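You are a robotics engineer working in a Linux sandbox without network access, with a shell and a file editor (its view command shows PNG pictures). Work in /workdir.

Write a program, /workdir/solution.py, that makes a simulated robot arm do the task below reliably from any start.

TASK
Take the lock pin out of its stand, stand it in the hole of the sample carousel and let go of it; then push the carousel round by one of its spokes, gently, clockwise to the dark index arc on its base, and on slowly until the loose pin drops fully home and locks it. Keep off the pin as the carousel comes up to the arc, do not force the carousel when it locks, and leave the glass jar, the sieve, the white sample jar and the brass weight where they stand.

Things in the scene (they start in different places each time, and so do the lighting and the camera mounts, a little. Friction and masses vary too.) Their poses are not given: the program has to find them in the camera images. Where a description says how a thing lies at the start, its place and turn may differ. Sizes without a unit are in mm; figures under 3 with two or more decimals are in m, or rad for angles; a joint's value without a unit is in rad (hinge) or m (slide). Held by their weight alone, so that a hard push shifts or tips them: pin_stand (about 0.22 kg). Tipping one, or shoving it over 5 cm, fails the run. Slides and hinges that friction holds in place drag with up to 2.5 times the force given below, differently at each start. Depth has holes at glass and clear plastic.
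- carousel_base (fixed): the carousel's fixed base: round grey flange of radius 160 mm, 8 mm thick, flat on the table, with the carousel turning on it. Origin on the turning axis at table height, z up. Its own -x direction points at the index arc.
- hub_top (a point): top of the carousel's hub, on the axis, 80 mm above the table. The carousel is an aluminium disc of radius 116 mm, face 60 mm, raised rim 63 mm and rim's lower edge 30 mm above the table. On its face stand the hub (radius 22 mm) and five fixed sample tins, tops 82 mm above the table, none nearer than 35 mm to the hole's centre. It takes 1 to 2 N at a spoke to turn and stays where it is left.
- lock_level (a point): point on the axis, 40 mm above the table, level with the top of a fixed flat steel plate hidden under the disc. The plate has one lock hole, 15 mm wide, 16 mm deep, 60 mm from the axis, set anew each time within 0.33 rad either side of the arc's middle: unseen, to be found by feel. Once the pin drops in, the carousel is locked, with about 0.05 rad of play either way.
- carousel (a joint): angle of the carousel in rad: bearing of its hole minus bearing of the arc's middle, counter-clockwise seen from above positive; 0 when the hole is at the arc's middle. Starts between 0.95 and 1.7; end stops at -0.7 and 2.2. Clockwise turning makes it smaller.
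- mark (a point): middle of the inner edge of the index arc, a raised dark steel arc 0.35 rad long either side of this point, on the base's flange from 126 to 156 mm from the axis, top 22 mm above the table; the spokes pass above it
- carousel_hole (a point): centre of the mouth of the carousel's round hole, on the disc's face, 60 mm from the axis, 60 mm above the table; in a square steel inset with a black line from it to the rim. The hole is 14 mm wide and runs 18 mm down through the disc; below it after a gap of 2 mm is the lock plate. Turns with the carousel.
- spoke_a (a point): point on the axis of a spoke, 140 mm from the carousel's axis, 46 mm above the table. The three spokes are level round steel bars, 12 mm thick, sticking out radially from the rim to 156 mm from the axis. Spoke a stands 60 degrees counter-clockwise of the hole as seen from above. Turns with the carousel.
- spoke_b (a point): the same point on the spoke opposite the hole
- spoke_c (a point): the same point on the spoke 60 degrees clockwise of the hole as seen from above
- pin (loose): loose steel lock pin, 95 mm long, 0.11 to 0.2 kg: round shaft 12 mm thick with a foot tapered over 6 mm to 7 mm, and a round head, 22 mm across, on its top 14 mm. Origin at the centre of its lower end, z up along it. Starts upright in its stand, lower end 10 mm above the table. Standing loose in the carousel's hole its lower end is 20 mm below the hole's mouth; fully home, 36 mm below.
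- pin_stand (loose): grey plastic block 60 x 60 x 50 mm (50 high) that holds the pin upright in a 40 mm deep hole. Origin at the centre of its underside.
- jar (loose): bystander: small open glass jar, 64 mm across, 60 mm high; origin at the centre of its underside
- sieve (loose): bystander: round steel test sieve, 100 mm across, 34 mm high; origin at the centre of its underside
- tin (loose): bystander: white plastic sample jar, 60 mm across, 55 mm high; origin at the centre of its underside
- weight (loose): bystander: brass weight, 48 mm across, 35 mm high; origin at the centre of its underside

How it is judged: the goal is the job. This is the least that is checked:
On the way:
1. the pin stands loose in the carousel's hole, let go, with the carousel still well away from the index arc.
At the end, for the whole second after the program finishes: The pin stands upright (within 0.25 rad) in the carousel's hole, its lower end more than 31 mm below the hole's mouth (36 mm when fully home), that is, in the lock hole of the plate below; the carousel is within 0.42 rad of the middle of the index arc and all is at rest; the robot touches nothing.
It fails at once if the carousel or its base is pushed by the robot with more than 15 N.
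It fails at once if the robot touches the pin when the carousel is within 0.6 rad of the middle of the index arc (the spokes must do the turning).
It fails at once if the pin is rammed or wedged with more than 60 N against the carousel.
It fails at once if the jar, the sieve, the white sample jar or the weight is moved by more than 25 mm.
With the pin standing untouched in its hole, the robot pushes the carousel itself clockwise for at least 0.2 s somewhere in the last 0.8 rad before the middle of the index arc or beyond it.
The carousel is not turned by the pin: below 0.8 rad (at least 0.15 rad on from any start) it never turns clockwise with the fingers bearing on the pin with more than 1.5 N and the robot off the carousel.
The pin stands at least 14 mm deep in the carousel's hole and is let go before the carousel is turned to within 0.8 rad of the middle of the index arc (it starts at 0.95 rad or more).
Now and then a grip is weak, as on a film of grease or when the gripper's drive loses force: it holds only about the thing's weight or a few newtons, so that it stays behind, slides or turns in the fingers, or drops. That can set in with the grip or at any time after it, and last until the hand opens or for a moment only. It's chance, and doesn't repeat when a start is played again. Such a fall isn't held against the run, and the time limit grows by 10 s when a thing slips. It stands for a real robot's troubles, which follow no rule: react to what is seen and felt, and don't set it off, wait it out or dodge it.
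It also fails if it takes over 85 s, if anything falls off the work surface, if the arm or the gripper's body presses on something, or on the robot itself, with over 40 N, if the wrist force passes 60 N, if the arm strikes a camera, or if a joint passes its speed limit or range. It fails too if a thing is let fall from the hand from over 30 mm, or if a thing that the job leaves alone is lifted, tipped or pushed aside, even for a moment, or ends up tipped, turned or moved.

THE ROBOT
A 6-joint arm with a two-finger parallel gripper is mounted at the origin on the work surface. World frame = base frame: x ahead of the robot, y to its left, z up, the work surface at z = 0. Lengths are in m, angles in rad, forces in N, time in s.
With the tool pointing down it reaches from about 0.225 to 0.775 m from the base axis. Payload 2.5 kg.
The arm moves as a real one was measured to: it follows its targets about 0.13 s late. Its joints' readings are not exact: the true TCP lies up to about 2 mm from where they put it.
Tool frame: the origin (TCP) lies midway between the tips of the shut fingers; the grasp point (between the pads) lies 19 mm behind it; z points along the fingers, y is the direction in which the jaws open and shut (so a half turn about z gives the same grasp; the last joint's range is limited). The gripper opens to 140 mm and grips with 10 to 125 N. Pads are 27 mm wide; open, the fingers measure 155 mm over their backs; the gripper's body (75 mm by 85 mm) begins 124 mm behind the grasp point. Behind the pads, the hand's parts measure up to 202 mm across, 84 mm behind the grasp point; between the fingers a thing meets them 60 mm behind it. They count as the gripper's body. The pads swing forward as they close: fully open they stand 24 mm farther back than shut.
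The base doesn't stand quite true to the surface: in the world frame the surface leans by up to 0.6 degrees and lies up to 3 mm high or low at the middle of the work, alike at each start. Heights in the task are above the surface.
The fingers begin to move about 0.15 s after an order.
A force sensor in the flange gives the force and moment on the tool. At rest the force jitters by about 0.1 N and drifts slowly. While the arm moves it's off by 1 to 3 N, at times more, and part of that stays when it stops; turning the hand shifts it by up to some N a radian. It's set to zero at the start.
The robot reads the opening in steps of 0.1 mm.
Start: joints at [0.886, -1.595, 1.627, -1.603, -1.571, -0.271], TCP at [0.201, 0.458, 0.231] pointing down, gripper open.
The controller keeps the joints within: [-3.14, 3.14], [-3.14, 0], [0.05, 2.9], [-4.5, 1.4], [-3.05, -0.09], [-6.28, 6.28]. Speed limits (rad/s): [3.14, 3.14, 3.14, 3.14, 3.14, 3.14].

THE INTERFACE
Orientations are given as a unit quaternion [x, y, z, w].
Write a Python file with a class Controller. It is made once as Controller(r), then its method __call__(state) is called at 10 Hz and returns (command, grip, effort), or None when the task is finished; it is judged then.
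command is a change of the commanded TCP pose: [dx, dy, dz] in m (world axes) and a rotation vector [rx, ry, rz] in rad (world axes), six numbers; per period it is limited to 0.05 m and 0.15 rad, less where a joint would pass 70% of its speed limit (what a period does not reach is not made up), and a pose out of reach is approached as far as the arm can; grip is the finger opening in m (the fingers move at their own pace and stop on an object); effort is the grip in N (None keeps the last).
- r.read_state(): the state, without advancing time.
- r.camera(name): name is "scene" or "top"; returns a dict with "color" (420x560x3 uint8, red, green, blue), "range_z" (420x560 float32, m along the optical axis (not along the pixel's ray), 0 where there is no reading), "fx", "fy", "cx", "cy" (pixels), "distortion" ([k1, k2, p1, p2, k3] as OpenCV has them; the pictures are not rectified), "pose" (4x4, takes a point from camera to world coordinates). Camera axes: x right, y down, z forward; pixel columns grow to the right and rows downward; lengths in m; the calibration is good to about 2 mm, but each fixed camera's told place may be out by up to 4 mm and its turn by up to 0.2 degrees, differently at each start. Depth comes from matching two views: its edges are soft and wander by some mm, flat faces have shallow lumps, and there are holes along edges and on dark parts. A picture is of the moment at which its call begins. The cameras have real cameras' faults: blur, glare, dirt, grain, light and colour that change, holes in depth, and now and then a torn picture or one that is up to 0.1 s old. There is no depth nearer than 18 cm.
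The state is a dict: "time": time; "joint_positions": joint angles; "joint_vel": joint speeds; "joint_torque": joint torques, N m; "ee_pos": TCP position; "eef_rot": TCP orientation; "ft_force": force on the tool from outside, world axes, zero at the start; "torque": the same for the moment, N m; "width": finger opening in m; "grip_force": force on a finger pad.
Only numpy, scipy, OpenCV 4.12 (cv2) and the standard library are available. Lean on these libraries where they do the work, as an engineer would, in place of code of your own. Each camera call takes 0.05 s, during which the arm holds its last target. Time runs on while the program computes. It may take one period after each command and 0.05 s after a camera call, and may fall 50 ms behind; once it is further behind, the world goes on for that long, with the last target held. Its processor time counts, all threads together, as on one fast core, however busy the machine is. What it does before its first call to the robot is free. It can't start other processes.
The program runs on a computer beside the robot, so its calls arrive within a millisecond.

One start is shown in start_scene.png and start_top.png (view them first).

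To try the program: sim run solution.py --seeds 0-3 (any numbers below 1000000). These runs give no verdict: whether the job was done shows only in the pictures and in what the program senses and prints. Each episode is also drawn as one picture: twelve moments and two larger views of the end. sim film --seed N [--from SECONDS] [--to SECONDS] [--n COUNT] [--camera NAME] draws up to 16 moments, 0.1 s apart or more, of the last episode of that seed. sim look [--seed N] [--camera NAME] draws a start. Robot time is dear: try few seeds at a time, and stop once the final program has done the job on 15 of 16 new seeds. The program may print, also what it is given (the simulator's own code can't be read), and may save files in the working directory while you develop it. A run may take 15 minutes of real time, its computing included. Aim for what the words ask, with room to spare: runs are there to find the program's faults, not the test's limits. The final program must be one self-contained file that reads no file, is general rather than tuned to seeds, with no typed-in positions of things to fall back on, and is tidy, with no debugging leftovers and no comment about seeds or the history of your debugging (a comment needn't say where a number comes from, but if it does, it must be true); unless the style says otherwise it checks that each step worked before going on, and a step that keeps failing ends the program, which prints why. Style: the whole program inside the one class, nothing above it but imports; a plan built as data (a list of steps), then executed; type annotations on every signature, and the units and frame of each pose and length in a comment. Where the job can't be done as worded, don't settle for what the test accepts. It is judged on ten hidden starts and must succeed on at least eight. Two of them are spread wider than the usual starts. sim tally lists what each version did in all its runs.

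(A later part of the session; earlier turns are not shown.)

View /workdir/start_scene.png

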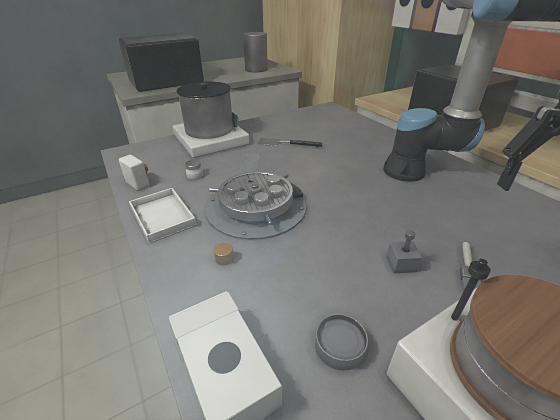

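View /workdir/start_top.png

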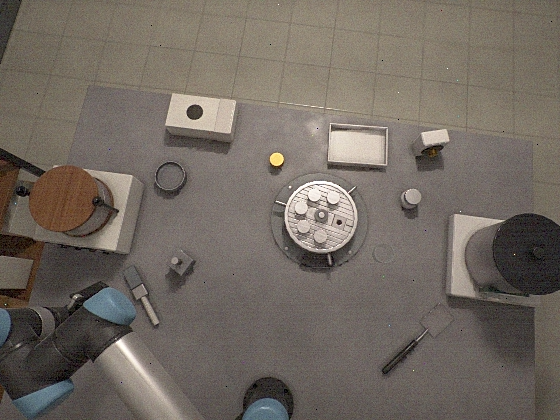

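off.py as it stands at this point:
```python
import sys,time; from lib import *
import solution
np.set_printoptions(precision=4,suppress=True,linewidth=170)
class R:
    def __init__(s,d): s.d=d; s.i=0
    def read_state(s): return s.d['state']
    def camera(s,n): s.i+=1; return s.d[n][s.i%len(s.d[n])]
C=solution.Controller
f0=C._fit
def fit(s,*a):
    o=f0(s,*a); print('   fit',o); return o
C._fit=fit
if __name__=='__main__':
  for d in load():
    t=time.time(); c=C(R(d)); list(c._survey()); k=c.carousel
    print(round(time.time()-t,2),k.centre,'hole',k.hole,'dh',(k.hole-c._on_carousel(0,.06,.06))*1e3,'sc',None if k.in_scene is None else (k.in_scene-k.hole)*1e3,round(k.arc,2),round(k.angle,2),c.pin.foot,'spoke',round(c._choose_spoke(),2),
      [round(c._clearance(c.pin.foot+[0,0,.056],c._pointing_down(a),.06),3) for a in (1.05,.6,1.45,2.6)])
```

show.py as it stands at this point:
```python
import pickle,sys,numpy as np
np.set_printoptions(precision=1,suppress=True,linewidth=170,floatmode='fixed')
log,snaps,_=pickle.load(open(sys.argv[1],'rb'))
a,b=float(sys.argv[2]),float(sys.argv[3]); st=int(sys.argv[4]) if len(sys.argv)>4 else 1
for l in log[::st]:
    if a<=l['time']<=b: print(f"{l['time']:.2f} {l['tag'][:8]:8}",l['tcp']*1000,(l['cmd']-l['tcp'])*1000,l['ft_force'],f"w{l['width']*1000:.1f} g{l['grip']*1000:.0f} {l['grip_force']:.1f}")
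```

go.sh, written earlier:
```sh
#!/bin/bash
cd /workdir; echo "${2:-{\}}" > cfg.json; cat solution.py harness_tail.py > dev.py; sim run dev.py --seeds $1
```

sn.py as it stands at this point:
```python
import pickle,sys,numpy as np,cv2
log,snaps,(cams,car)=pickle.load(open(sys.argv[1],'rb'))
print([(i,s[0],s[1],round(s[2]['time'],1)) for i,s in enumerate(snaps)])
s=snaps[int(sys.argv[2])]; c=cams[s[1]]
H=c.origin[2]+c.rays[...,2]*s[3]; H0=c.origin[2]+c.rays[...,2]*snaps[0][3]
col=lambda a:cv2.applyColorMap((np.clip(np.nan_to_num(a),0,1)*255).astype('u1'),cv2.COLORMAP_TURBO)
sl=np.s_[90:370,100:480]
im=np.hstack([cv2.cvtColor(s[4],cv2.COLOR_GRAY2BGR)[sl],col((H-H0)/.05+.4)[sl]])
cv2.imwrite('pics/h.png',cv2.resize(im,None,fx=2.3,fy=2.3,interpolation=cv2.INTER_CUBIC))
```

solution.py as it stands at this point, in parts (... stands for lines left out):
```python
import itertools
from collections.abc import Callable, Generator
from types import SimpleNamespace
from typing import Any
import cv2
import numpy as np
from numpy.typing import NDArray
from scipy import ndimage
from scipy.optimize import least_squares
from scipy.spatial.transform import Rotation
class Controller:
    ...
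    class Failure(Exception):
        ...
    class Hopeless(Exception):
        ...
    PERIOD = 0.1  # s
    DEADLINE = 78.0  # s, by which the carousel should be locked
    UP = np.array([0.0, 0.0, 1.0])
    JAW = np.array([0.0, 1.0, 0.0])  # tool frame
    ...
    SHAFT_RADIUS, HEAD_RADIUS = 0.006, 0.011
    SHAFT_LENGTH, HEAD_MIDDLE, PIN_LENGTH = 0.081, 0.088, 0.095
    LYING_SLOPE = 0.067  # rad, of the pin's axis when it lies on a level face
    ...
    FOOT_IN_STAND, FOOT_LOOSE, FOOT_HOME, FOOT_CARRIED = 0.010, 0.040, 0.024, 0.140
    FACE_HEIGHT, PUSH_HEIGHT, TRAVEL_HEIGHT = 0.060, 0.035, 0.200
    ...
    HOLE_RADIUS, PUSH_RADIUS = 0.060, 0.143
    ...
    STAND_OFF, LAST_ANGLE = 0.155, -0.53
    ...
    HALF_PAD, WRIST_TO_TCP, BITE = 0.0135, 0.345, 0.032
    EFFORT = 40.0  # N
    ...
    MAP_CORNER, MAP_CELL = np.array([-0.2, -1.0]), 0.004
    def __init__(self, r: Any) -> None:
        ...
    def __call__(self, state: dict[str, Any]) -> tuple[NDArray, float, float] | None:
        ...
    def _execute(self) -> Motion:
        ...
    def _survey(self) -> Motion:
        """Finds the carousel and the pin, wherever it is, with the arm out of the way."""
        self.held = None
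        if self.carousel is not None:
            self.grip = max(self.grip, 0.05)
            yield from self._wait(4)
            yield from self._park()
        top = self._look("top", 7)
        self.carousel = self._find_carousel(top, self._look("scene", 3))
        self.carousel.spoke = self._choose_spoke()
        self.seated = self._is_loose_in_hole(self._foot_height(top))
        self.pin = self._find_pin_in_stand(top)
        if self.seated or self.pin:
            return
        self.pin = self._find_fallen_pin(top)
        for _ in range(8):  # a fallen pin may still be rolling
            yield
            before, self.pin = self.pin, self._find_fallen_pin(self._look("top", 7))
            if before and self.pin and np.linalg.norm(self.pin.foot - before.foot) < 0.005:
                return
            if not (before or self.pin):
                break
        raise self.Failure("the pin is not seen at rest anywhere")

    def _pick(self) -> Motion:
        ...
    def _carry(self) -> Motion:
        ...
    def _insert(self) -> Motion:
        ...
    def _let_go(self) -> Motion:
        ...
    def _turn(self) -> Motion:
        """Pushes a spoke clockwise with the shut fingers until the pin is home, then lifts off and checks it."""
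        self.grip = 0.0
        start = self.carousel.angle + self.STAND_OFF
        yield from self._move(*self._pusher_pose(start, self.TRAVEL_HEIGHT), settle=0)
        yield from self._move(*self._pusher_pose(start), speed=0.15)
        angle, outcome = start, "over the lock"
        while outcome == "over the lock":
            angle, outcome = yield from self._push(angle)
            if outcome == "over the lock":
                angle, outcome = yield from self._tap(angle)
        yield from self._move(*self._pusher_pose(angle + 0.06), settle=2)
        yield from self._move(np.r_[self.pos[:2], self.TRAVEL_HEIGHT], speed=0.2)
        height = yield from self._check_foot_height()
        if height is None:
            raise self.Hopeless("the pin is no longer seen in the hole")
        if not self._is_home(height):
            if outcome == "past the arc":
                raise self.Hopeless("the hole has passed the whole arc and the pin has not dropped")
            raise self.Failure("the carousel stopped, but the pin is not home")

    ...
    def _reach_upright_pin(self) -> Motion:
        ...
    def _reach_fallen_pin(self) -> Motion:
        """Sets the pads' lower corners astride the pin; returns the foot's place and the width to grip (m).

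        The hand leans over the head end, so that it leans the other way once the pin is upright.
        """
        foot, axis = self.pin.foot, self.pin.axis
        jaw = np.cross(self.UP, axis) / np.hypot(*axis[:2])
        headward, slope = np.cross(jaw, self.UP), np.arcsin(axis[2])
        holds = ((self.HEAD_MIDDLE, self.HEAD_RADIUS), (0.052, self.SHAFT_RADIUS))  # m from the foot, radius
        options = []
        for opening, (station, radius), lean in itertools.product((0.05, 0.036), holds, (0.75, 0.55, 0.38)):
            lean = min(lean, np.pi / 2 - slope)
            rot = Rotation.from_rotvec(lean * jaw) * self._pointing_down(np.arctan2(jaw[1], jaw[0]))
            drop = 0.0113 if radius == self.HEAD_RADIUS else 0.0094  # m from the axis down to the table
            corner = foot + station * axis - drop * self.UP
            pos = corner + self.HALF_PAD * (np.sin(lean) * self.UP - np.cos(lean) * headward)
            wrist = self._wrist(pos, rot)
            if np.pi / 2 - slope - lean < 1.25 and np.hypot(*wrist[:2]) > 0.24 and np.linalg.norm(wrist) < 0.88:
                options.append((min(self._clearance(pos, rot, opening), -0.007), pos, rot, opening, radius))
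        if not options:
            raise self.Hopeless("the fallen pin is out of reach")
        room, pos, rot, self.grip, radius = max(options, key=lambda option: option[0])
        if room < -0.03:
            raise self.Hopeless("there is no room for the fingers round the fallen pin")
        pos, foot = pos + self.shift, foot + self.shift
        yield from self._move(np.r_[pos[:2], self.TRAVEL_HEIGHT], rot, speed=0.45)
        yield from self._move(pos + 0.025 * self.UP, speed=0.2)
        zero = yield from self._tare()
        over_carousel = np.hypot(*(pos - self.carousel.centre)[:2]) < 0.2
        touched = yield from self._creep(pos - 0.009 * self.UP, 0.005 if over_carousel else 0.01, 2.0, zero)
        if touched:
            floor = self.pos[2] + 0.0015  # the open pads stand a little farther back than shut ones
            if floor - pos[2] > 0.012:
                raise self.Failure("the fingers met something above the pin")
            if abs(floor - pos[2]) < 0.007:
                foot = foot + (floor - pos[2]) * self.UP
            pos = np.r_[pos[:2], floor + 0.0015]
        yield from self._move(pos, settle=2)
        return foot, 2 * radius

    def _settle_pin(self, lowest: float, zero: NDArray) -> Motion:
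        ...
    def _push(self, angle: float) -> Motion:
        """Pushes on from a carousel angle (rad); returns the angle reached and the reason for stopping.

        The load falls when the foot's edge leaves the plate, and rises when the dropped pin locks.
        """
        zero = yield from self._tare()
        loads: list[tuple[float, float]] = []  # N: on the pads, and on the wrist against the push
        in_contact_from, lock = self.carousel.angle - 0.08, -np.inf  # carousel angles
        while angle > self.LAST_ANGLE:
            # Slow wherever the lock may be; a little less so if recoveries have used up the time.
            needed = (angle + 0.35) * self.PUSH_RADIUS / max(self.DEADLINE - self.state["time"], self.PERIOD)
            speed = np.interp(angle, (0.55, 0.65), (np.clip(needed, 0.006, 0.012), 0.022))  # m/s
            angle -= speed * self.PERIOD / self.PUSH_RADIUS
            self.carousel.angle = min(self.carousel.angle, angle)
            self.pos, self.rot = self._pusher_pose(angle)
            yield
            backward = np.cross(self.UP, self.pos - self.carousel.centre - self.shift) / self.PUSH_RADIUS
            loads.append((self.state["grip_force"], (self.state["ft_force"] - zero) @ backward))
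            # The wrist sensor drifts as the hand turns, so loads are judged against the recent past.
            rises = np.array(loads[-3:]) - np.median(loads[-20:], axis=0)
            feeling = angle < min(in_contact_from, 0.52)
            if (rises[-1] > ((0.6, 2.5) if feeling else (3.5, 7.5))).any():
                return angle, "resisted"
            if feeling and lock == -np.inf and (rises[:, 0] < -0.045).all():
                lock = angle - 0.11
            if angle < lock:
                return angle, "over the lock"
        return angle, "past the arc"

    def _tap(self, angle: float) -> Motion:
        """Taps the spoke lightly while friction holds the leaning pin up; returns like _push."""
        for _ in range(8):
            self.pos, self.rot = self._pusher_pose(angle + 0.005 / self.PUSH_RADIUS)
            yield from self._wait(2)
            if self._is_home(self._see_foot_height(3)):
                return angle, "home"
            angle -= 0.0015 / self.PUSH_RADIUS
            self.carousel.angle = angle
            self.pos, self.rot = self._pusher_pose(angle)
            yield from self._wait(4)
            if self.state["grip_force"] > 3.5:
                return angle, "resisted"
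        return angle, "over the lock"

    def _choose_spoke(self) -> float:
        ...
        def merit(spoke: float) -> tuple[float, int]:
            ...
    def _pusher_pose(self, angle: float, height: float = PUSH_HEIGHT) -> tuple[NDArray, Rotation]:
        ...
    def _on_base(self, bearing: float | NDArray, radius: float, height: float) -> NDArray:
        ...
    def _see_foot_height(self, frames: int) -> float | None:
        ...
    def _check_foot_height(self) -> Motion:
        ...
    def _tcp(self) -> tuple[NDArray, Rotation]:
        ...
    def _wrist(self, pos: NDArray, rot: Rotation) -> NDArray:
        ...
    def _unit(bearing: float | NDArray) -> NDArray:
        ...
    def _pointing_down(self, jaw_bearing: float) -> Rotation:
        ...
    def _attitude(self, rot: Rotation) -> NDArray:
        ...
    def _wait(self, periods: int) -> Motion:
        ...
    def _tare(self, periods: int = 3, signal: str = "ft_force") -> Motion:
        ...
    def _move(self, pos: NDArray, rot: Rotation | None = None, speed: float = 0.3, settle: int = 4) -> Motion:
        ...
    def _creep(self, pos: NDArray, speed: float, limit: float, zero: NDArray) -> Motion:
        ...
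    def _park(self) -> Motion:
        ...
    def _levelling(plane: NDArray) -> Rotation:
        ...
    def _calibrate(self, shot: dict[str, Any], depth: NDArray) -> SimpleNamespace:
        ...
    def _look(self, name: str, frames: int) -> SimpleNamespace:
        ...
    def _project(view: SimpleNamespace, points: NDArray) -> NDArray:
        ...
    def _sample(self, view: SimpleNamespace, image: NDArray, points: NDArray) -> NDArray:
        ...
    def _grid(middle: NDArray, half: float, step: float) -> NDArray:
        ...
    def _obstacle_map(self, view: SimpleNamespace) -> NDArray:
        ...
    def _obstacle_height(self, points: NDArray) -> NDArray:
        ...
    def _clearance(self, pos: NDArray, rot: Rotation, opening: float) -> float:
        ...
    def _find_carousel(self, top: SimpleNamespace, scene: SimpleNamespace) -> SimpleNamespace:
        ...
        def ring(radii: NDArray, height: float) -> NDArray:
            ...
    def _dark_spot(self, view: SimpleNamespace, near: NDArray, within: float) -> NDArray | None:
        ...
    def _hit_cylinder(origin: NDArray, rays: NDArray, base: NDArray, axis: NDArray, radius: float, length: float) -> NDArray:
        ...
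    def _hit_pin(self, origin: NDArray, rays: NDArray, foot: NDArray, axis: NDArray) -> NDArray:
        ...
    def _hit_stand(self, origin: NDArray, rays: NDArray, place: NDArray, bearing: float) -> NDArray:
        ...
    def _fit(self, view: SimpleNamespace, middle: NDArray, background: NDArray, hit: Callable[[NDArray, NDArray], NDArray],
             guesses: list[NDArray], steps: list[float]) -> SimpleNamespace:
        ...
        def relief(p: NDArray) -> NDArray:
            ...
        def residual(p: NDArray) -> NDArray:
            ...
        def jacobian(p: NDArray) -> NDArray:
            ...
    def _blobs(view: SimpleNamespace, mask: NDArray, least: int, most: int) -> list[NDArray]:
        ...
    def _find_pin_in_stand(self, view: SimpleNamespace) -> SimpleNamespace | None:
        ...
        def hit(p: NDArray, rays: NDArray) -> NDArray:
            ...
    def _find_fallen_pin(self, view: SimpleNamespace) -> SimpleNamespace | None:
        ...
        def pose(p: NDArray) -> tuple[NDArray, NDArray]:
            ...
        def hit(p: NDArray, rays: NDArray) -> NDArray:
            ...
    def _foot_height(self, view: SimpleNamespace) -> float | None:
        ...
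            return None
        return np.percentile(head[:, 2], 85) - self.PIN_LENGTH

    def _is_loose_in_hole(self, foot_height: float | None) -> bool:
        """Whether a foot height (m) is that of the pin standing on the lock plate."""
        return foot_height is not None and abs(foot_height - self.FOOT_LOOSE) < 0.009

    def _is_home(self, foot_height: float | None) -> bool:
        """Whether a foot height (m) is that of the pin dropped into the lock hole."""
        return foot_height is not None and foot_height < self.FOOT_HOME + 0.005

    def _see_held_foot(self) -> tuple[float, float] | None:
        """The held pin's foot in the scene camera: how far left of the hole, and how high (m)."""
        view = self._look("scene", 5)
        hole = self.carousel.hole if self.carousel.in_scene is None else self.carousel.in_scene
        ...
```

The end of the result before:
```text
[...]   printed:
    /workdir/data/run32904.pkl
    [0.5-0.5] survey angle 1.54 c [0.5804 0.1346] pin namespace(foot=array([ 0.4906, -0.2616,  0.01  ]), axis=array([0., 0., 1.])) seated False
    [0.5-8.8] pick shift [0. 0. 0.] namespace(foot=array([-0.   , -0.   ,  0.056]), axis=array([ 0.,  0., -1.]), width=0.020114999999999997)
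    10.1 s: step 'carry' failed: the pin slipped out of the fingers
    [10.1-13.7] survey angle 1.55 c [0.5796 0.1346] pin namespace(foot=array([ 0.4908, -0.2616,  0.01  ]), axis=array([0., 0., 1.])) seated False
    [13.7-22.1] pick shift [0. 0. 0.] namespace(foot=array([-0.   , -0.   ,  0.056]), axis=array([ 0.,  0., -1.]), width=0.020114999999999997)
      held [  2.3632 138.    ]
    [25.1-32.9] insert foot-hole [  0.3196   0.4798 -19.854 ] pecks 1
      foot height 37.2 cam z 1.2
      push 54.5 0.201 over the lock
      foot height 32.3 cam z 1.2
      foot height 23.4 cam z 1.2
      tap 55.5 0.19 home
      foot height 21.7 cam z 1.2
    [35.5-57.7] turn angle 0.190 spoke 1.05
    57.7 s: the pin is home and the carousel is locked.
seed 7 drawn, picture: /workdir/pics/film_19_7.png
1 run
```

```bash
cd /workdir; python3 - <<'E'
s=open('solution.py').read()
def rep(a,b):
    global s
    assert s.count(a)==1,(s.count(a),a)
    s=s.replace(a,b)
rep("""        loads: list[tuple[float, float]] = []  # N: on the pads, and on the wrist against the push
        in_contact_from, lock = self.carousel.angle - 0.08, -np.inf  # carousel angles
""","""        loads: list[NDArray] = []  # N, since contact: mean on the two pads, and on the wrist against the push
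        lock = -np.inf  # rad, the carousel angle at which the pin is over the lock hole
""")
rep("""            loads.append((self.state["grip_force"], (self.state["ft_force"] - zero) @ backward))
            # The wrist sensor drifts as the hand turns, so loads are judged against the recent past.
            rises = np.array(loads[-3:]) - np.median(loads[-20:], axis=0)
            feeling = angle < min(in_contact_from, 0.52)
            if (rises[-1] > ((0.6, 2.5) if feeling else (3.5, 7.5))).any():
                return angle, "resisted"
""","""            load = np.array([self.state["grip_force"], (self.state["ft_force"] - zero) @ backward])
            loads = loads + [load] if load[0] > 0.15 else [load]
            # The wrist sensor drifts as the hand turns, so loads are judged against the recent past.
            rises = np.array(loads[-3:]) - np.median(loads[-20:], axis=0)
            feeling = len(loads) > 10 and angle < 0.52
            if (load > (4.2, 16.0)).any() or (feeling and (rises[-1] > (0.6, 2.5)).any()):
                return angle, "resisted"
""")
rep("""        for _ in range(8):
            self.pos, self.rot = self._pusher_pose(angle + 0.005""","""        sliding_load = self.state["grip_force"]  # N
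        for _ in range(8):
            self.pos, self.rot = self._pusher_pose(angle + 0.005""")
rep("""self._is_home(self._see_foot_height(3))""","""self._is_home(self._see_foot_height(4), 0.0025)""")
rep("""self.state["grip_force"] > 3.5:""","""self.state["grip_force"] > sliding_load + 0.7:""")
rep("if not self._is_home(height):","if not self._is_home(height, 0.005):")
rep('''    def _is_home(self, foot_height: float | None) -> bool:
        """Whether a foot height (m) is that of the pin dropped into the lock hole."""
        return foot_height is not None and foot_height < self.FOOT_HOME + 0.005''','''    def _is_home(self, foot_height: float | None, margin: float) -> bool:
        """Whether a foot height is, within a margin (m), that of the pin dropped into the lock hole."""
        return foot_height is not None and foot_height < self.FOOT_HOME + margin''')
open('solution.py','w').write(s)
E
cat > om.py <<'E'
from off import *
C._fit=f0; ims=[]
for d in load():
    c=C(R(d)); list(c._survey()); o=c.obstacles[40:280,50:450]
    im=cv2.applyColorMap((o/.32*255).clip(0,255).astype('u1'),cv2.COLORMAP_TURBO)
    px=lambda p:tuple(((p[:2]-c.MAP_CORNER)/.004-[40,50]).astype(int)[::-1].tolist())
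    cv2.line(im,px(c.pos),px(c.pin.foot),(255,255,255)); ims.append(im[::-1,::-1])
    m=c.obstacles>.17; ij=np.argwhere(m)*.004+c.MAP_CORNER; k=(ij[:,0]>.3)&(ij[:,1]>0); print(ij[k,1].min(), c.obstacles[125:,250:].max(),c.pin.foot)
cv2.imwrite('pics/h.png',np.vstack([np.hstack(ims[:4]),np.hstack(ims[4:])]))
E
python3 om.py
```

View /workdir/pics/h.png

```text
0.512 0.2477623431706255 [0.4285 0.363  0.01  ]
0.52 0.2458679614161834 [ 0.5441 -0.2935  0.01  ]
0.516 0.24889835820129347 [0.5948 0.3566 0.01  ]
0.516 0.2483936460599807 [0.5724 0.3831 0.01  ]
0.516 0.24859675211370336 [ 0.4205 -0.2683  0.01  ]
0.516 0.24914795803111267 [ 0.5657 -0.3386  0.01  ]
0.14800000000000013 0.24712441461932633 [ 0.4231 -0.2669  0.01  ]
0.516 0.2488755907408624 [ 0.4906 -0.2616  0.01  ]
```

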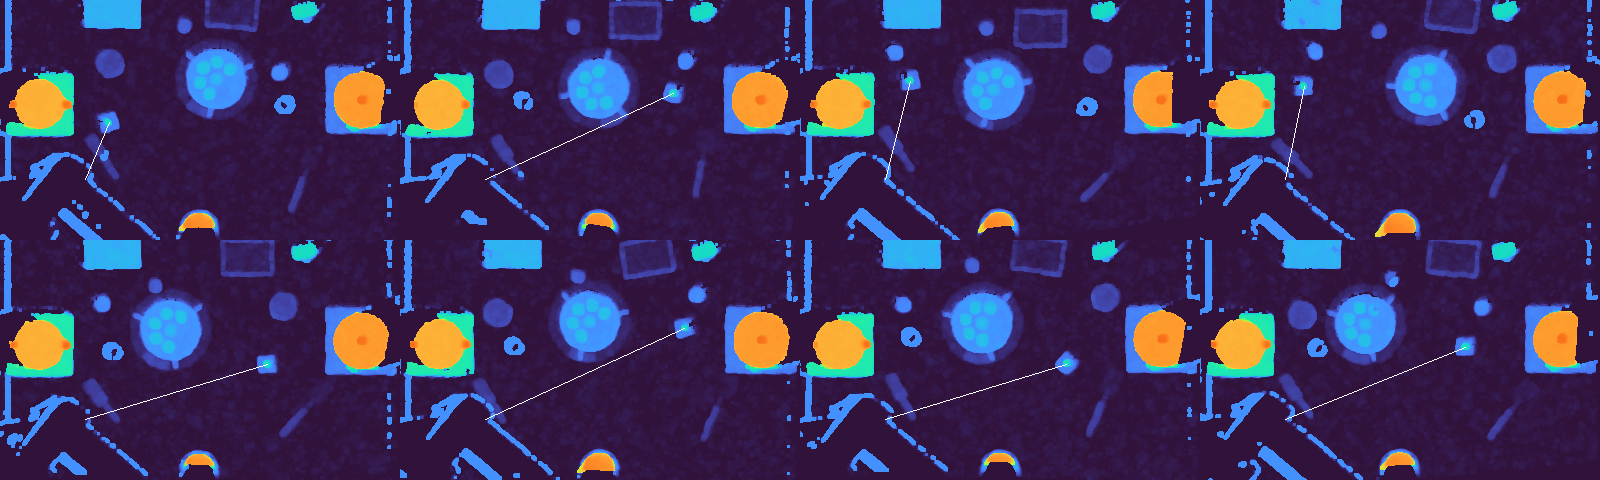

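```bash
cd /workdir; python3 - <<'E'
s=open('solution.py').read()
s=s.replace("if room < -0.03:","if room < -0.07:").replace("yield from self._move(pos + 0.025 * self.UP, speed=0.2)","yield from self._move(pos + max(0.025, 0.01 - room) * self.UP, speed=0.2)")
open('solution.py','w').write(s)
E
./go.sh 10-17 | grep -v -e drawn -e printed
```

```text
seed 10: ran (41.29 s, 0.09 s of it while the program computed)
  peaks (forces smoothed over 0.04 s; joint_speed as a share of its limit): {'wrist_N': 5.68, 'joint_speed': 0.49}
    /workdir/data/run52900.pkl
    [0.5-0.5] survey angle 1.27 c [ 0.5834 -0.0484] pin namespace(foot=array([0.5678, 0.3146, 0.01  ]), axis=array([0., 0., 1.])) seated False
    [0.5-8.1] pick shift [0. 0. 0.] namespace(foot=array([-0.   , -0.   ,  0.056]), axis=array([ 0.,  0., -1.]), width=0.020114999999999997)
      held [ -1.1557 141.    ]
    [11.4-18.6] insert foot-hole [ -0.0801  -0.1196 -19.3979] pecks 1
      foot height 38.7 cam z 1.2
      push 37.2 0.25 over the lock
      foot height 25.9 cam z 1.2
      tap 37.4 0.25 home
      foot height 23.9 cam z 1.2
    [21.2-39.7] turn angle 0.250 spoke 1.05
    39.7 s: the pin is home and the carousel is locked.
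seed 11: ran (56.98 s, 0.07 s of it while the program computed)
  peaks (forces smoothed over 0.04 s; joint_speed as a share of its limit): {'wrist_N': 5.13, 'joint_speed': 0.56}
    /workdir/data/run21435.pkl
    [0.5-0.5] survey angle 1.65 c [ 0.5684 -0.0485] pin namespace(foot=array([0.3627, 0.2421, 0.01  ]), axis=array([0., 0., 1.])) seated False
    [0.5-8.2] pick shift [0.7015 1.3794 0.    ] namespace(foot=array([ 0.   , -0.   ,  0.056]), axis=array([-0.,  0., -1.]), width=0.020114999999999997)
      held [ -1.3043 137.    ]
    [11.4-19.8] insert foot-hole [  0.7348  -0.4409 -20.1314] pecks 1
      foot height 40.8 cam z 1.2
      push 52.9 -0.256 over the lock
      foot height 23.4 cam z 1.2
      tap 53.1 -0.256 home
      foot height 24.6 cam z 1.2
    [22.4-55.4] turn angle -0.256 spoke 1.05
    55.4 s: the pin is home and the carousel is locked.
seed 12: ran (64.88 s, 0.08 s of it while the program computed)
  peaks (forces smoothed over 0.04 s; joint_speed as a share of its limit): {'wrist_N': 6.65, 'joint_speed': 0.55}
    /workdir/data/run51048.pkl
    [0.5-0.5] survey angle 1.63 c [0.6077 0.0655] pin namespace(foot=array([0.433 , 0.2562, 0.01  ]), axis=array([0., 0., 1.])) seated False
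    [0.5-7.9] pick shift [0. 0. 0.] namespace(foot=array([ 0.   , -0.   ,  0.056]), axis=array([-0.,  0., -1.]), width=0.020114999999999997)
      held [ -1.6869 137.    ]
    [10.7-18.5] insert foot-hole [ -0.0363   0.3876 -20.1709] pecks 1
      foot height 39.5 cam z 0.6
      push 52.9 -0.29 over the lock
      tap 60.9 -0.374 resisted
      foot height 20.0 cam z 0.6
    [21.4-63.1] turn angle -0.374 spoke -1.05
    63.1 s: the pin is home and the carousel is locked.
seed 13: ran (44.97 s, 0.07 s of it while the program computed)
  peaks (forces smoothed over 0.04 s; joint_speed as a share of its limit): {'wrist_N': 4.59, 'joint_speed': 0.65}
    /workdir/data/run58555.pkl
    [0.5-0.5] survey angle 1.30 c [0.5262 0.1495] pin namespace(foot=array([ 0.4375, -0.2477,  0.01  ]), axis=array([0., 0., 1.])) seated False
    [0.5-8.9] pick shift [-1.2112 -1.5846  0.    ] namespace(foot=array([-0.   , -0.   ,  0.056]), axis=array([ 0.,  0., -1.]), width=0.020114999999999997)
      held [  0.0335 135.    ]
    [12.0-19.3] insert foot-hole [ -0.121    0.319  -19.7318] pecks 1
      foot height 37.8 cam z 1.2
      push 40.9 0.132 over the lock
      foot height 23.5 cam z 1.2
      tap 41.1 0.132 home
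      foot height 23.9 cam z 1.2
    [21.9-43.4] turn angle 0.132 spoke 1.05
    43.4 s: the pin is home and the carousel is locked.
seed 14: ran (47.18 s, 0.07 s of it while the program computed)
  peaks (forces smoothed over 0.04 s; joint_speed as a share of its limit): {'wrist_N': 5.61, 'joint_speed': 0.46}
    /workdir/data/run10911.pkl
    [0.5-0.5] survey angle 1.28 c [ 0.5904 -0.0119] pin namespace(foot=array([0.5599, 0.2589, 0.01  ]), axis=array([0., 0., 1.])) seated False
    [0.5-8.2] pick shift [0. 0. 0.] namespace(foot=array([-0.   ,  0.   ,  0.056]), axis=array([ 0., -0., -1.]), width=0.020114999999999997)
      held [ -1.7035 134.    ]
    [11.2-19.6] insert foot-hole [ -0.8617  -0.1186 -25.4889] pecks 1
      foot height 39.4 cam z 1.2
      push 41.5 0.139 over the lock
      foot height 37.3 cam z 1.2
      foot height 40.0 cam z 1.2
      foot height 23.5 cam z 1.2
      tap 43.3 0.119 home
      foot height 23.0 cam z 1.2
    [22.8-45.6] turn angle 0.119 spoke -1.05
    45.6 s: the pin is home and the carousel is locked.
seed 15: ran (50.18 s, 0.17 s of it while the program computed)
  peaks (forces smoothed over 0.04 s; joint_speed as a share of its limit): {'wrist_N': 5.69, 'joint_speed': 0.52}
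    /workdir/data/run58792.pkl
    [0.5-0.5] survey angle 1.29 c [ 0.5965 -0.001 ] pin namespace(foot=array([0.508, 0.29 , 0.01 ]), axis=array([0., 0., 1.])) seated False
    [0.5-8.4] pick shift [-0.7323 -1.3633  0.    ] namespace(foot=array([0.   , 0.   , 0.056]), axis=array([-0., -0., -1.]), width=0.020114999999999997)
      held [  0.622 140.   ]
    [11.4-18.7] insert foot-hole [ -0.2659   0.0121 -19.5716] pecks 1
      foot height 39.0 cam z 1.2
      push 46.1 -0.114 over the lock
      foot height 22.4 cam z 1.2
      tap 46.3 -0.114 home
      foot height 23.5 cam z 1.2
    [21.3-48.6] turn angle -0.114 spoke 1.05
    48.6 s: the pin is home and the carousel is locked.
seed 16: ran (40.33 s, 0.12 s of it while the program computed)
  peaks (forces smoothed over 0.04 s; joint_speed as a share of its limit): {'wrist_N': 2.51, 'joint_speed': 0.5}
    /workdir/data/run1982.pkl
    [0.5-0.5] survey angle 0.99 c [0.5781 0.0496] pin namespace(foot=array([0.5284, 0.3214, 0.01  ]), axis=array([0., 0., 1.])) seated False
    [0.5-7.9] pick shift [2.3095 3.8941 0.    ] namespace(foot=array([ 0.   , -0.   ,  0.056]), axis=array([-0.,  0., -1.]), width=0.020114999999999997)
      held [ -3.7939 131.    ]
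    [10.8-19.0] insert foot-hole [  0.1951  -0.0989 -26.9075] pecks 1
      foot height 37.7 cam z 1.2
      push 36.3 0.231 over the lock
      foot height 23.1 cam z 1.2
      tap 36.5 0.231 home
      foot height 24.0 cam z 1.2
    [21.6-38.8] turn angle 0.231 spoke 1.05
    38.8 s: the pin is home and the carousel is locked.
seed 17: ran (46.07 s, 0.17 s of it while the program computed)
  peaks (forces smoothed over 0.04 s; joint_speed as a share of its limit): {'wrist_N': 6.42, 'joint_speed': 0.52}
    /workdir/data/run60364.pkl
    [0.5-0.5] survey angle 1.50 c [0.5832 0.0438] pin namespace(foot=array([0.4707, 0.2752, 0.01  ]), axis=array([0., 0., 1.])) seated False
    [0.5-8.1] pick shift [0. 0. 0.] namespace(foot=array([ 0.   , -0.   ,  0.056]), axis=array([-0.,  0., -1.]), width=0.020263999999999997)
      held [ -2.6049 141.    ]
    [11.0-18.3] insert foot-hole [ -0.0228   0.2511 -19.891 ] pecks 1
      foot height 36.9 cam z 1.2
      push 42.0 0.098 over the lock
      foot height 24.4 cam z 1.2
      tap 42.2 0.098 home
      foot height 22.6 cam z 1.2
    [20.9-44.5] turn angle 0.098 spoke 1.05
    44.5 s: the pin is home and the carousel is locked.
8 run
```

```bash
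cd /workdir; python3 show.py data/run1982.pkl 6.5 20 3; python3 show.py data/run10911.pkl 17.5 20 2;  python3 show.py data/run51048.pkl 59 62 1; cat > hv.py <<'E'
import pickle,sys,numpy as np,cv2
from solution import Controller as C
ims=[]
for f in sys.argv[1:]:
    log,snaps,(cams,car)=pickle.load(open(f'data/run{f}.pkl','rb'))
    s=[s for s in snaps if s[0]=='carry'][-1]; c=cams['scene']
    p=car.in_scene+[0,0,.09]; u,v=C._project(c,p[None])[0].astype(int); d0=(p-c.origin)@c.axes[:,2]
    sl=np.s_[v-30:v+35,u-25:u+25]; z=s[3][sl]
    h=cv2.applyColorMap((np.nan_to_num((z-d0)/.4+.3).clip(0,1)*255).astype('u1'),cv2.COLORMAP_TURBO); h[np.isnan(z)]=0
    im=cv2.resize(np.vstack([h,cv2.cvtColor(s[4][sl],8)]),None,fx=5,fy=5,interpolation=0)
    uu,vv=C._project(c,(car.in_scene+[0,0,.08])[None])[0]
    for o in (0,325): cv2.circle(im,(int((uu-u+25.5)*5),int((vv-v+30.5)*5)+o),3,(255,255,255),-1)
    ims.append(im)
cv2.imwrite('pics/h.png',np.hstack(ims))
E
python3 hv.py 1982 10911 52900 60364 58555 23987 64628
```

View /workdir/pics/h.png

```text
6.78 pick     [528.4 321.4  66.0] [ 1.1  1.9 -0.0] [2.5 1.7 0.1] w29.1 g29 0.1
7.08 pick     [530.4 324.7  66.0] [ 0.4  0.6 -0.0] [ 2.6  2.0 -0.2] w29.1 g29 0.0
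7.38 pick     [530.7 325.3  66.0] [-0.0  0.0 -0.0] [ 2.7  1.5 -0.3] w29.1 g0 0.0
7.67 pick     [530.8 325.4  66.2] [-0.1 -0.1 -0.2] [2.2 1.9 1.0] w20.1 g0 38.8
7.97 carry    [530.6 325.3  66.5] [ 0.1  0.0 11.2] [ 2.5  1.6 -2.5] w20.1 g0 38.9
8.28 carry    [530.6 325.2  88.9] [ 0.2  0.1 35.0] [ 2.0  2.4 -3.1] w20.1 g0 38.9
8.57 carry    [530.8 325.3 138.9] [-0.1 -0.0 36.6] [ 1.6  2.4 -2.0] w20.1 g0 38.9
8.88 carry    [530.9 325.4 185.3] [-0.2 -0.1 14.7] [ 3.6  2.4 -1.1] w20.1 g0 38.9
9.18 carry    [530.8 319.8 199.4] [  1.1 -31.8   0.1] [ 2.1  3.7 -1.6] w20.1 g0 38.9
9.47 carry    [532.9 265.5 199.1] [  1.8 -64.6  -0.7] [ 3.5  3.0 -1.6] w20.1 g0 38.9
9.78 carry    [536.2 172.4 198.0] [  1.7 -71.0  -0.8] [ 3.7  2.1 -2.0] w20.1 g0 38.9
10.07 carry    [539.1  77.4 196.8] [  1.2 -50.7  -0.5] [ 3.0  2.1 -3.9] w20.1 g0 38.9
10.38 carry    [540.6  17.7 195.9] [ 0.2 -8.5  0.1] [ 2.6  1.2 -1.9] w20.1 g0 38.9
10.68 carry    [540.8   9.3 195.8] [ 0.1 -0.1  0.2] [ 2.5  2.4 -1.8] w20.1 g0 38.9
11.22 insert   [541.1   9.1 191.9] [  0.7  -0.4 -20.7] [ 2.3  3.1 -0.3] w20.1 g0 38.9
11.53 insert   [542.2   8.4 159.8] [  0.8  -0.5 -23.3] [ 3.5  2.1 -2.4] w20.1 g0 38.9
11.82 insert   [542.9   8.0 134.3] [ 0.3 -0.1 -1.3] [ 2.6  1.8 -1.9] w20.1 g0 38.9
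12.12 insert   [543.1   7.9 132.9] [ 0.1 -0.0  0.1] [ 2.1  2.4 -1.5] w20.1 g0 38.9
12.43 insert   [543.1   7.9 132.9] [ 0.1 -0.0 -0.4] [ 2.2  2.3 -1.3] w20.1 g0 38.9
12.72 insert   [543.1   7.9 131.9] [ 0.1 -0.0 -1.0] [ 2.4  1.9 -1.7] w20.1 g0 38.9
13.03 insert   [543.1   7.9 130.2] [ 0.1 -0.0 -1.0] [ 1.9  2.0 -1.4] w20.1 g0 38.9
13.32 insert   [543.1   7.9 128.6] [ 0.1 -0.0 -1.0] [ 2.4  2.4 -1.3] w20.1 g0 38.9
13.62 insert   [543.1   7.9 126.9] [ 0.2 -0.0 -0.9] [ 2.6  2.4 -1.2] w20.1 g0 38.9
13.93 insert   [543.2   7.9 125.4] [ 0.1 -0.0 -1.0] [ 2.7  2.1 -1.0] w20.1 g0 38.9
14.22 insert   [543.2   7.9 123.8] [ 0.1 -0.0 -1.0] [ 2.9  2.2 -1.4] w20.1 g0 38.9
14.53 insert   [543.2   7.8 122.2] [ 0.1 -0.0 -1.0] [ 1.9  2.7 -1.8] w20.1 g0 38.9
14.82 insert   [543.2   7.8 120.5] [ 0.1 -0.0 -1.0] [ 2.5  2.5 -1.6] w20.1 g0 38.9
15.12 insert   [543.2   7.8 118.9] [ 0.1 -0.0 -1.0] [ 2.4  2.0 -1.2] w20.1 g0 38.9
15.43 insert   [543.2   7.9 117.2] [ 0.1 -0.0 -1.0] [ 2.4  2.1 -1.2] w20.1 g0 38.9
15.72 insert   [543.2   7.8 115.6] [ 0.1 -0.0 -1.0] [ 2.4  2.4 -1.3] w20.1 g0 38.9
16.02 insert   [543.2   7.8 114.0] [ 0.1 -0.0 -1.0] [ 1.9  1.9 -1.6] w20.1 g0 38.9
16.32 insert   [543.2   7.8 112.3] [ 0.1 -0.0 -1.0] [ 2.6  2.5 -1.5] w20.1 g0 38.9
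16.62 insert   [543.2   7.8 110.7] [ 0.1 -0.0 -1.0] [ 2.5  2.4 -1.3] w20.1 g0 38.9
16.93 insert   [543.2   7.9 109.0] [ 0.1 -0.1 -1.0] [ 2.2  2.3 -1.2] w20.1 g0 38.9
17.23 insert   [543.2   7.8 107.5] [ 0.1 -0.0 -1.0] [ 2.1  2.3 -1.3] w20.1 g0 38.9
17.52 insert   [543.2   7.9 105.9] [ 0.1 -0.1 -0.9] [ 2.3  2.3 -0.9] w20.1 g0 38.9
17.82 insert   [543.2   7.9 104.3] [ 0.1 -0.1 -1.0] [ 2.3  2.7 -1.3] w20.1 g0 38.9
18.12 insert   [543.2   7.8 102.7] [ 0.1 -0.1 -1.0] [ 2.1  2.9 -1.2] w20.1 g0 38.9
18.43 insert   [543.2   7.9 101.1] [ 0.2 -0.1 -1.0] [ 1.9  2.3 -1.3] w20.1 g0 38.9
18.73 insert   [543.2   7.9  99.6] [ 0.1 -0.1 -0.9] [ 2.0  2.2 -1.1] w20.1 g0 38.9
19.02 let go   [543.2   7.9  98.1] [ 0.1 -0.1  0.0] [ 1.8  2.8 -1.3] w20.1 g50 38.9
19.32 let go   [543.4   7.8  98.1] [-0.0 -0.0  0.0] [1.8 2.4 0.3] w49.6 g50 0.0
19.62 let go   [543.3   7.8  98.8] [ 0.1 -0.0 15.3] [ 1.8  2.5 -0.1] w50.1 g50 0.0
19.93 let go   [543.4   7.8 128.4] [-0.0  0.0 39.4] [ 2.2  2.3 -1.1] w50.1 g50 0.0
17.68 insert   [597.1 -73.7 104.7] [ 0.1  0.0 -1.0] [-0.2  0.2 -1.1] w20.1 g0 39.0
17.88 insert   [597.1 -73.7 103.7] [ 0.0  0.0 -1.0] [-1.1  0.0 -1.1] w20.1 g0 39.0
18.07 insert   [597.0 -73.7 102.6] [ 0.1  0.0 -1.0] [-0.4 -0.0 -1.4] w20.1 g0 39.0
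18.27 insert   [596.9 -73.7 101.6] [ 0.1  0.0 -1.0] [-0.6  0.1 -1.4] w20.1 g0 39.0
18.48 insert   [596.9 -73.7 100.4] [ 0.1 -0.0 -1.0] [-0.5  0.3 -1.6] w20.1 g0 39.0
18.68 insert   [596.9 -73.7  99.4] [ 0.1 -0.0 -1.0] [-0.4  0.4 -1.5] w20.1 g0 39.0
18.88 insert   [596.9 -73.7  98.3] [ 0.1  0.0 -1.0] [-0.3  0.4 -1.4] w20.1 g0 39.0
19.07 insert   [596.9 -73.7  97.2] [ 0.1  0.0 -1.0] [-0.1  0.4 -1.8] w20.1 g0 39.0
19.27 insert   [597.1 -73.9  96.5] [-0.2  0.1 -0.5] [-0.6  0.5  4.1] w20.1 g0 39.3
19.48 insert   [597.2 -73.9  96.4] [-0.3  0.2  0.1] [-0.6  0.7  4.9] w20.1 g0 39.4
19.68 let go   [596.9 -73.8  96.6] [-0.1  0.1 -0.1] [-0.2  0.9  1.2] w20.1 g50 39.2
19.88 let go   [596.9 -73.8  96.5] [-0.0  0.0  0.0] [-0.1  0.8 -0.1] w49.6 g50 0.0
59.08 turn     [607.9 208.5  35.0] [ 5.2 -0.1  0.0] [-0.4  0.0  0.2] w-0.0 g0 0.0
59.58 turn     [607.6 208.5  35.0] [ 5.4 -0.1 -0.0] [-1.8  0.4  0.5] w-0.0 g0 0.0
59.68 turn     [611.4 208.5  35.1] [ 1.7 -0.0 -0.1] [-3.4  0.0  0.7] w-0.0 g0 1.6
59.78 turn     [612.5 208.5  34.9] [ 0.6 -0.0  0.1] [-3.2  0.3  2.0] w-0.0 g0 1.5
59.88 turn     [612.7 208.5  34.9] [-4.6  0.0  0.1] [-3.7  0.2  2.3] w-0.0 g0 1.6
59.98 turn     [612.0 208.5  35.0] [-4.0 -0.0  0.0] [-0.6  0.1  0.0] w-0.0 g0 0.0
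60.08 turn     [609.4 208.5  35.0] [ 5.2 -0.2  0.0] [-0.5 -0.2  0.1] w-0.0 g0 0.0
60.58 turn     [609.1 208.5  35.0] [ 5.4 -0.1 -0.0] [-0.7 -0.8  0.0] w-0.0 g0 0.0
60.68 turn     [612.8 208.4  35.0] [ 1.8 -0.0 -0.0] [-4.7 -0.2  1.1] w-0.0 g0 2.2
60.78 turn     [613.8 208.4  34.9] [ 0.8 -0.1  0.1] [-6.2  0.0  2.9] w-0.0 g0 2.7
60.88 turn     [614.0 208.5  34.9] [-1.6 -0.0  0.1] [-6.5 -0.3  3.3] w-0.0 g0 2.9
60.98 turn     [613.7 208.5  34.9] [-5.5 -0.0  0.1] [-4.1 -0.5  2.2] w-0.0 g0 1.7
61.08 turn     [612.2 208.4  35.0] [-6.2  0.1  0.0] [ 0.2  0.0 -0.1] w-0.0 g0 0.0
61.18 turn     [609.0 208.5  35.0] [-3.0  0.1  0.0] [-0.1 -0.1 -0.8] w-0.0 g0 0.0
61.28 turn     [606.8 208.5  35.1] [-0.9 -0.0 -0.1] [-1.0 -0.2  0.4] w-0.0 g0 0.0
61.38 turn     [606.2 208.5  35.0] [-0.2 -0.0  2.7] [-0.5 -0.2 -0.0] w-0.0 g0 0.0
61.48 turn     [606.0 208.5  35.4] [ 0.0  0.0 10.1] [-0.2 -0.4 -0.5] w-0.0 g0 0.0
61.58 turn     [605.8 208.5  38.2] [ 0.2  0.0 19.1] [-0.6 -0.5 -0.8] w-0.0 g0 0.0
61.68 turn     [605.8 208.5  45.1] [ 0.2  0.0 27.2] [-1.5 -0.5 -0.1] w-0.0 g0 0.0
61.78 turn     [605.9 208.5  56.1] [ 0.1  0.0 33.4] [-0.8 -1.3 -0.8] w-0.0 g0 0.0
61.88 turn     [606.0 208.5  70.3] [-0.0 -0.0 37.7] [0.1 0.2 0.4] w-0.0 g0 0.0
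61.98 turn     [606.1 208.6  87.0] [-0.1 -0.0 40.0] [-0.3 -0.7 -0.0] w-0.0 g0 0.0
Traceback (most recent call last):
  File "/workdir/hv.py", line 7, in <module>
    p=car.in_scene+[0,0,.09]; u,v=C._project(c,p[None])[0].astype(int); d0=(p-c.origin)@c.axes[:,2]
      ~~~~~~~~~~~~^~~~~~~~~~
TypeError: unsupported operand type(s) for +: 'NoneType' and 'list'
```

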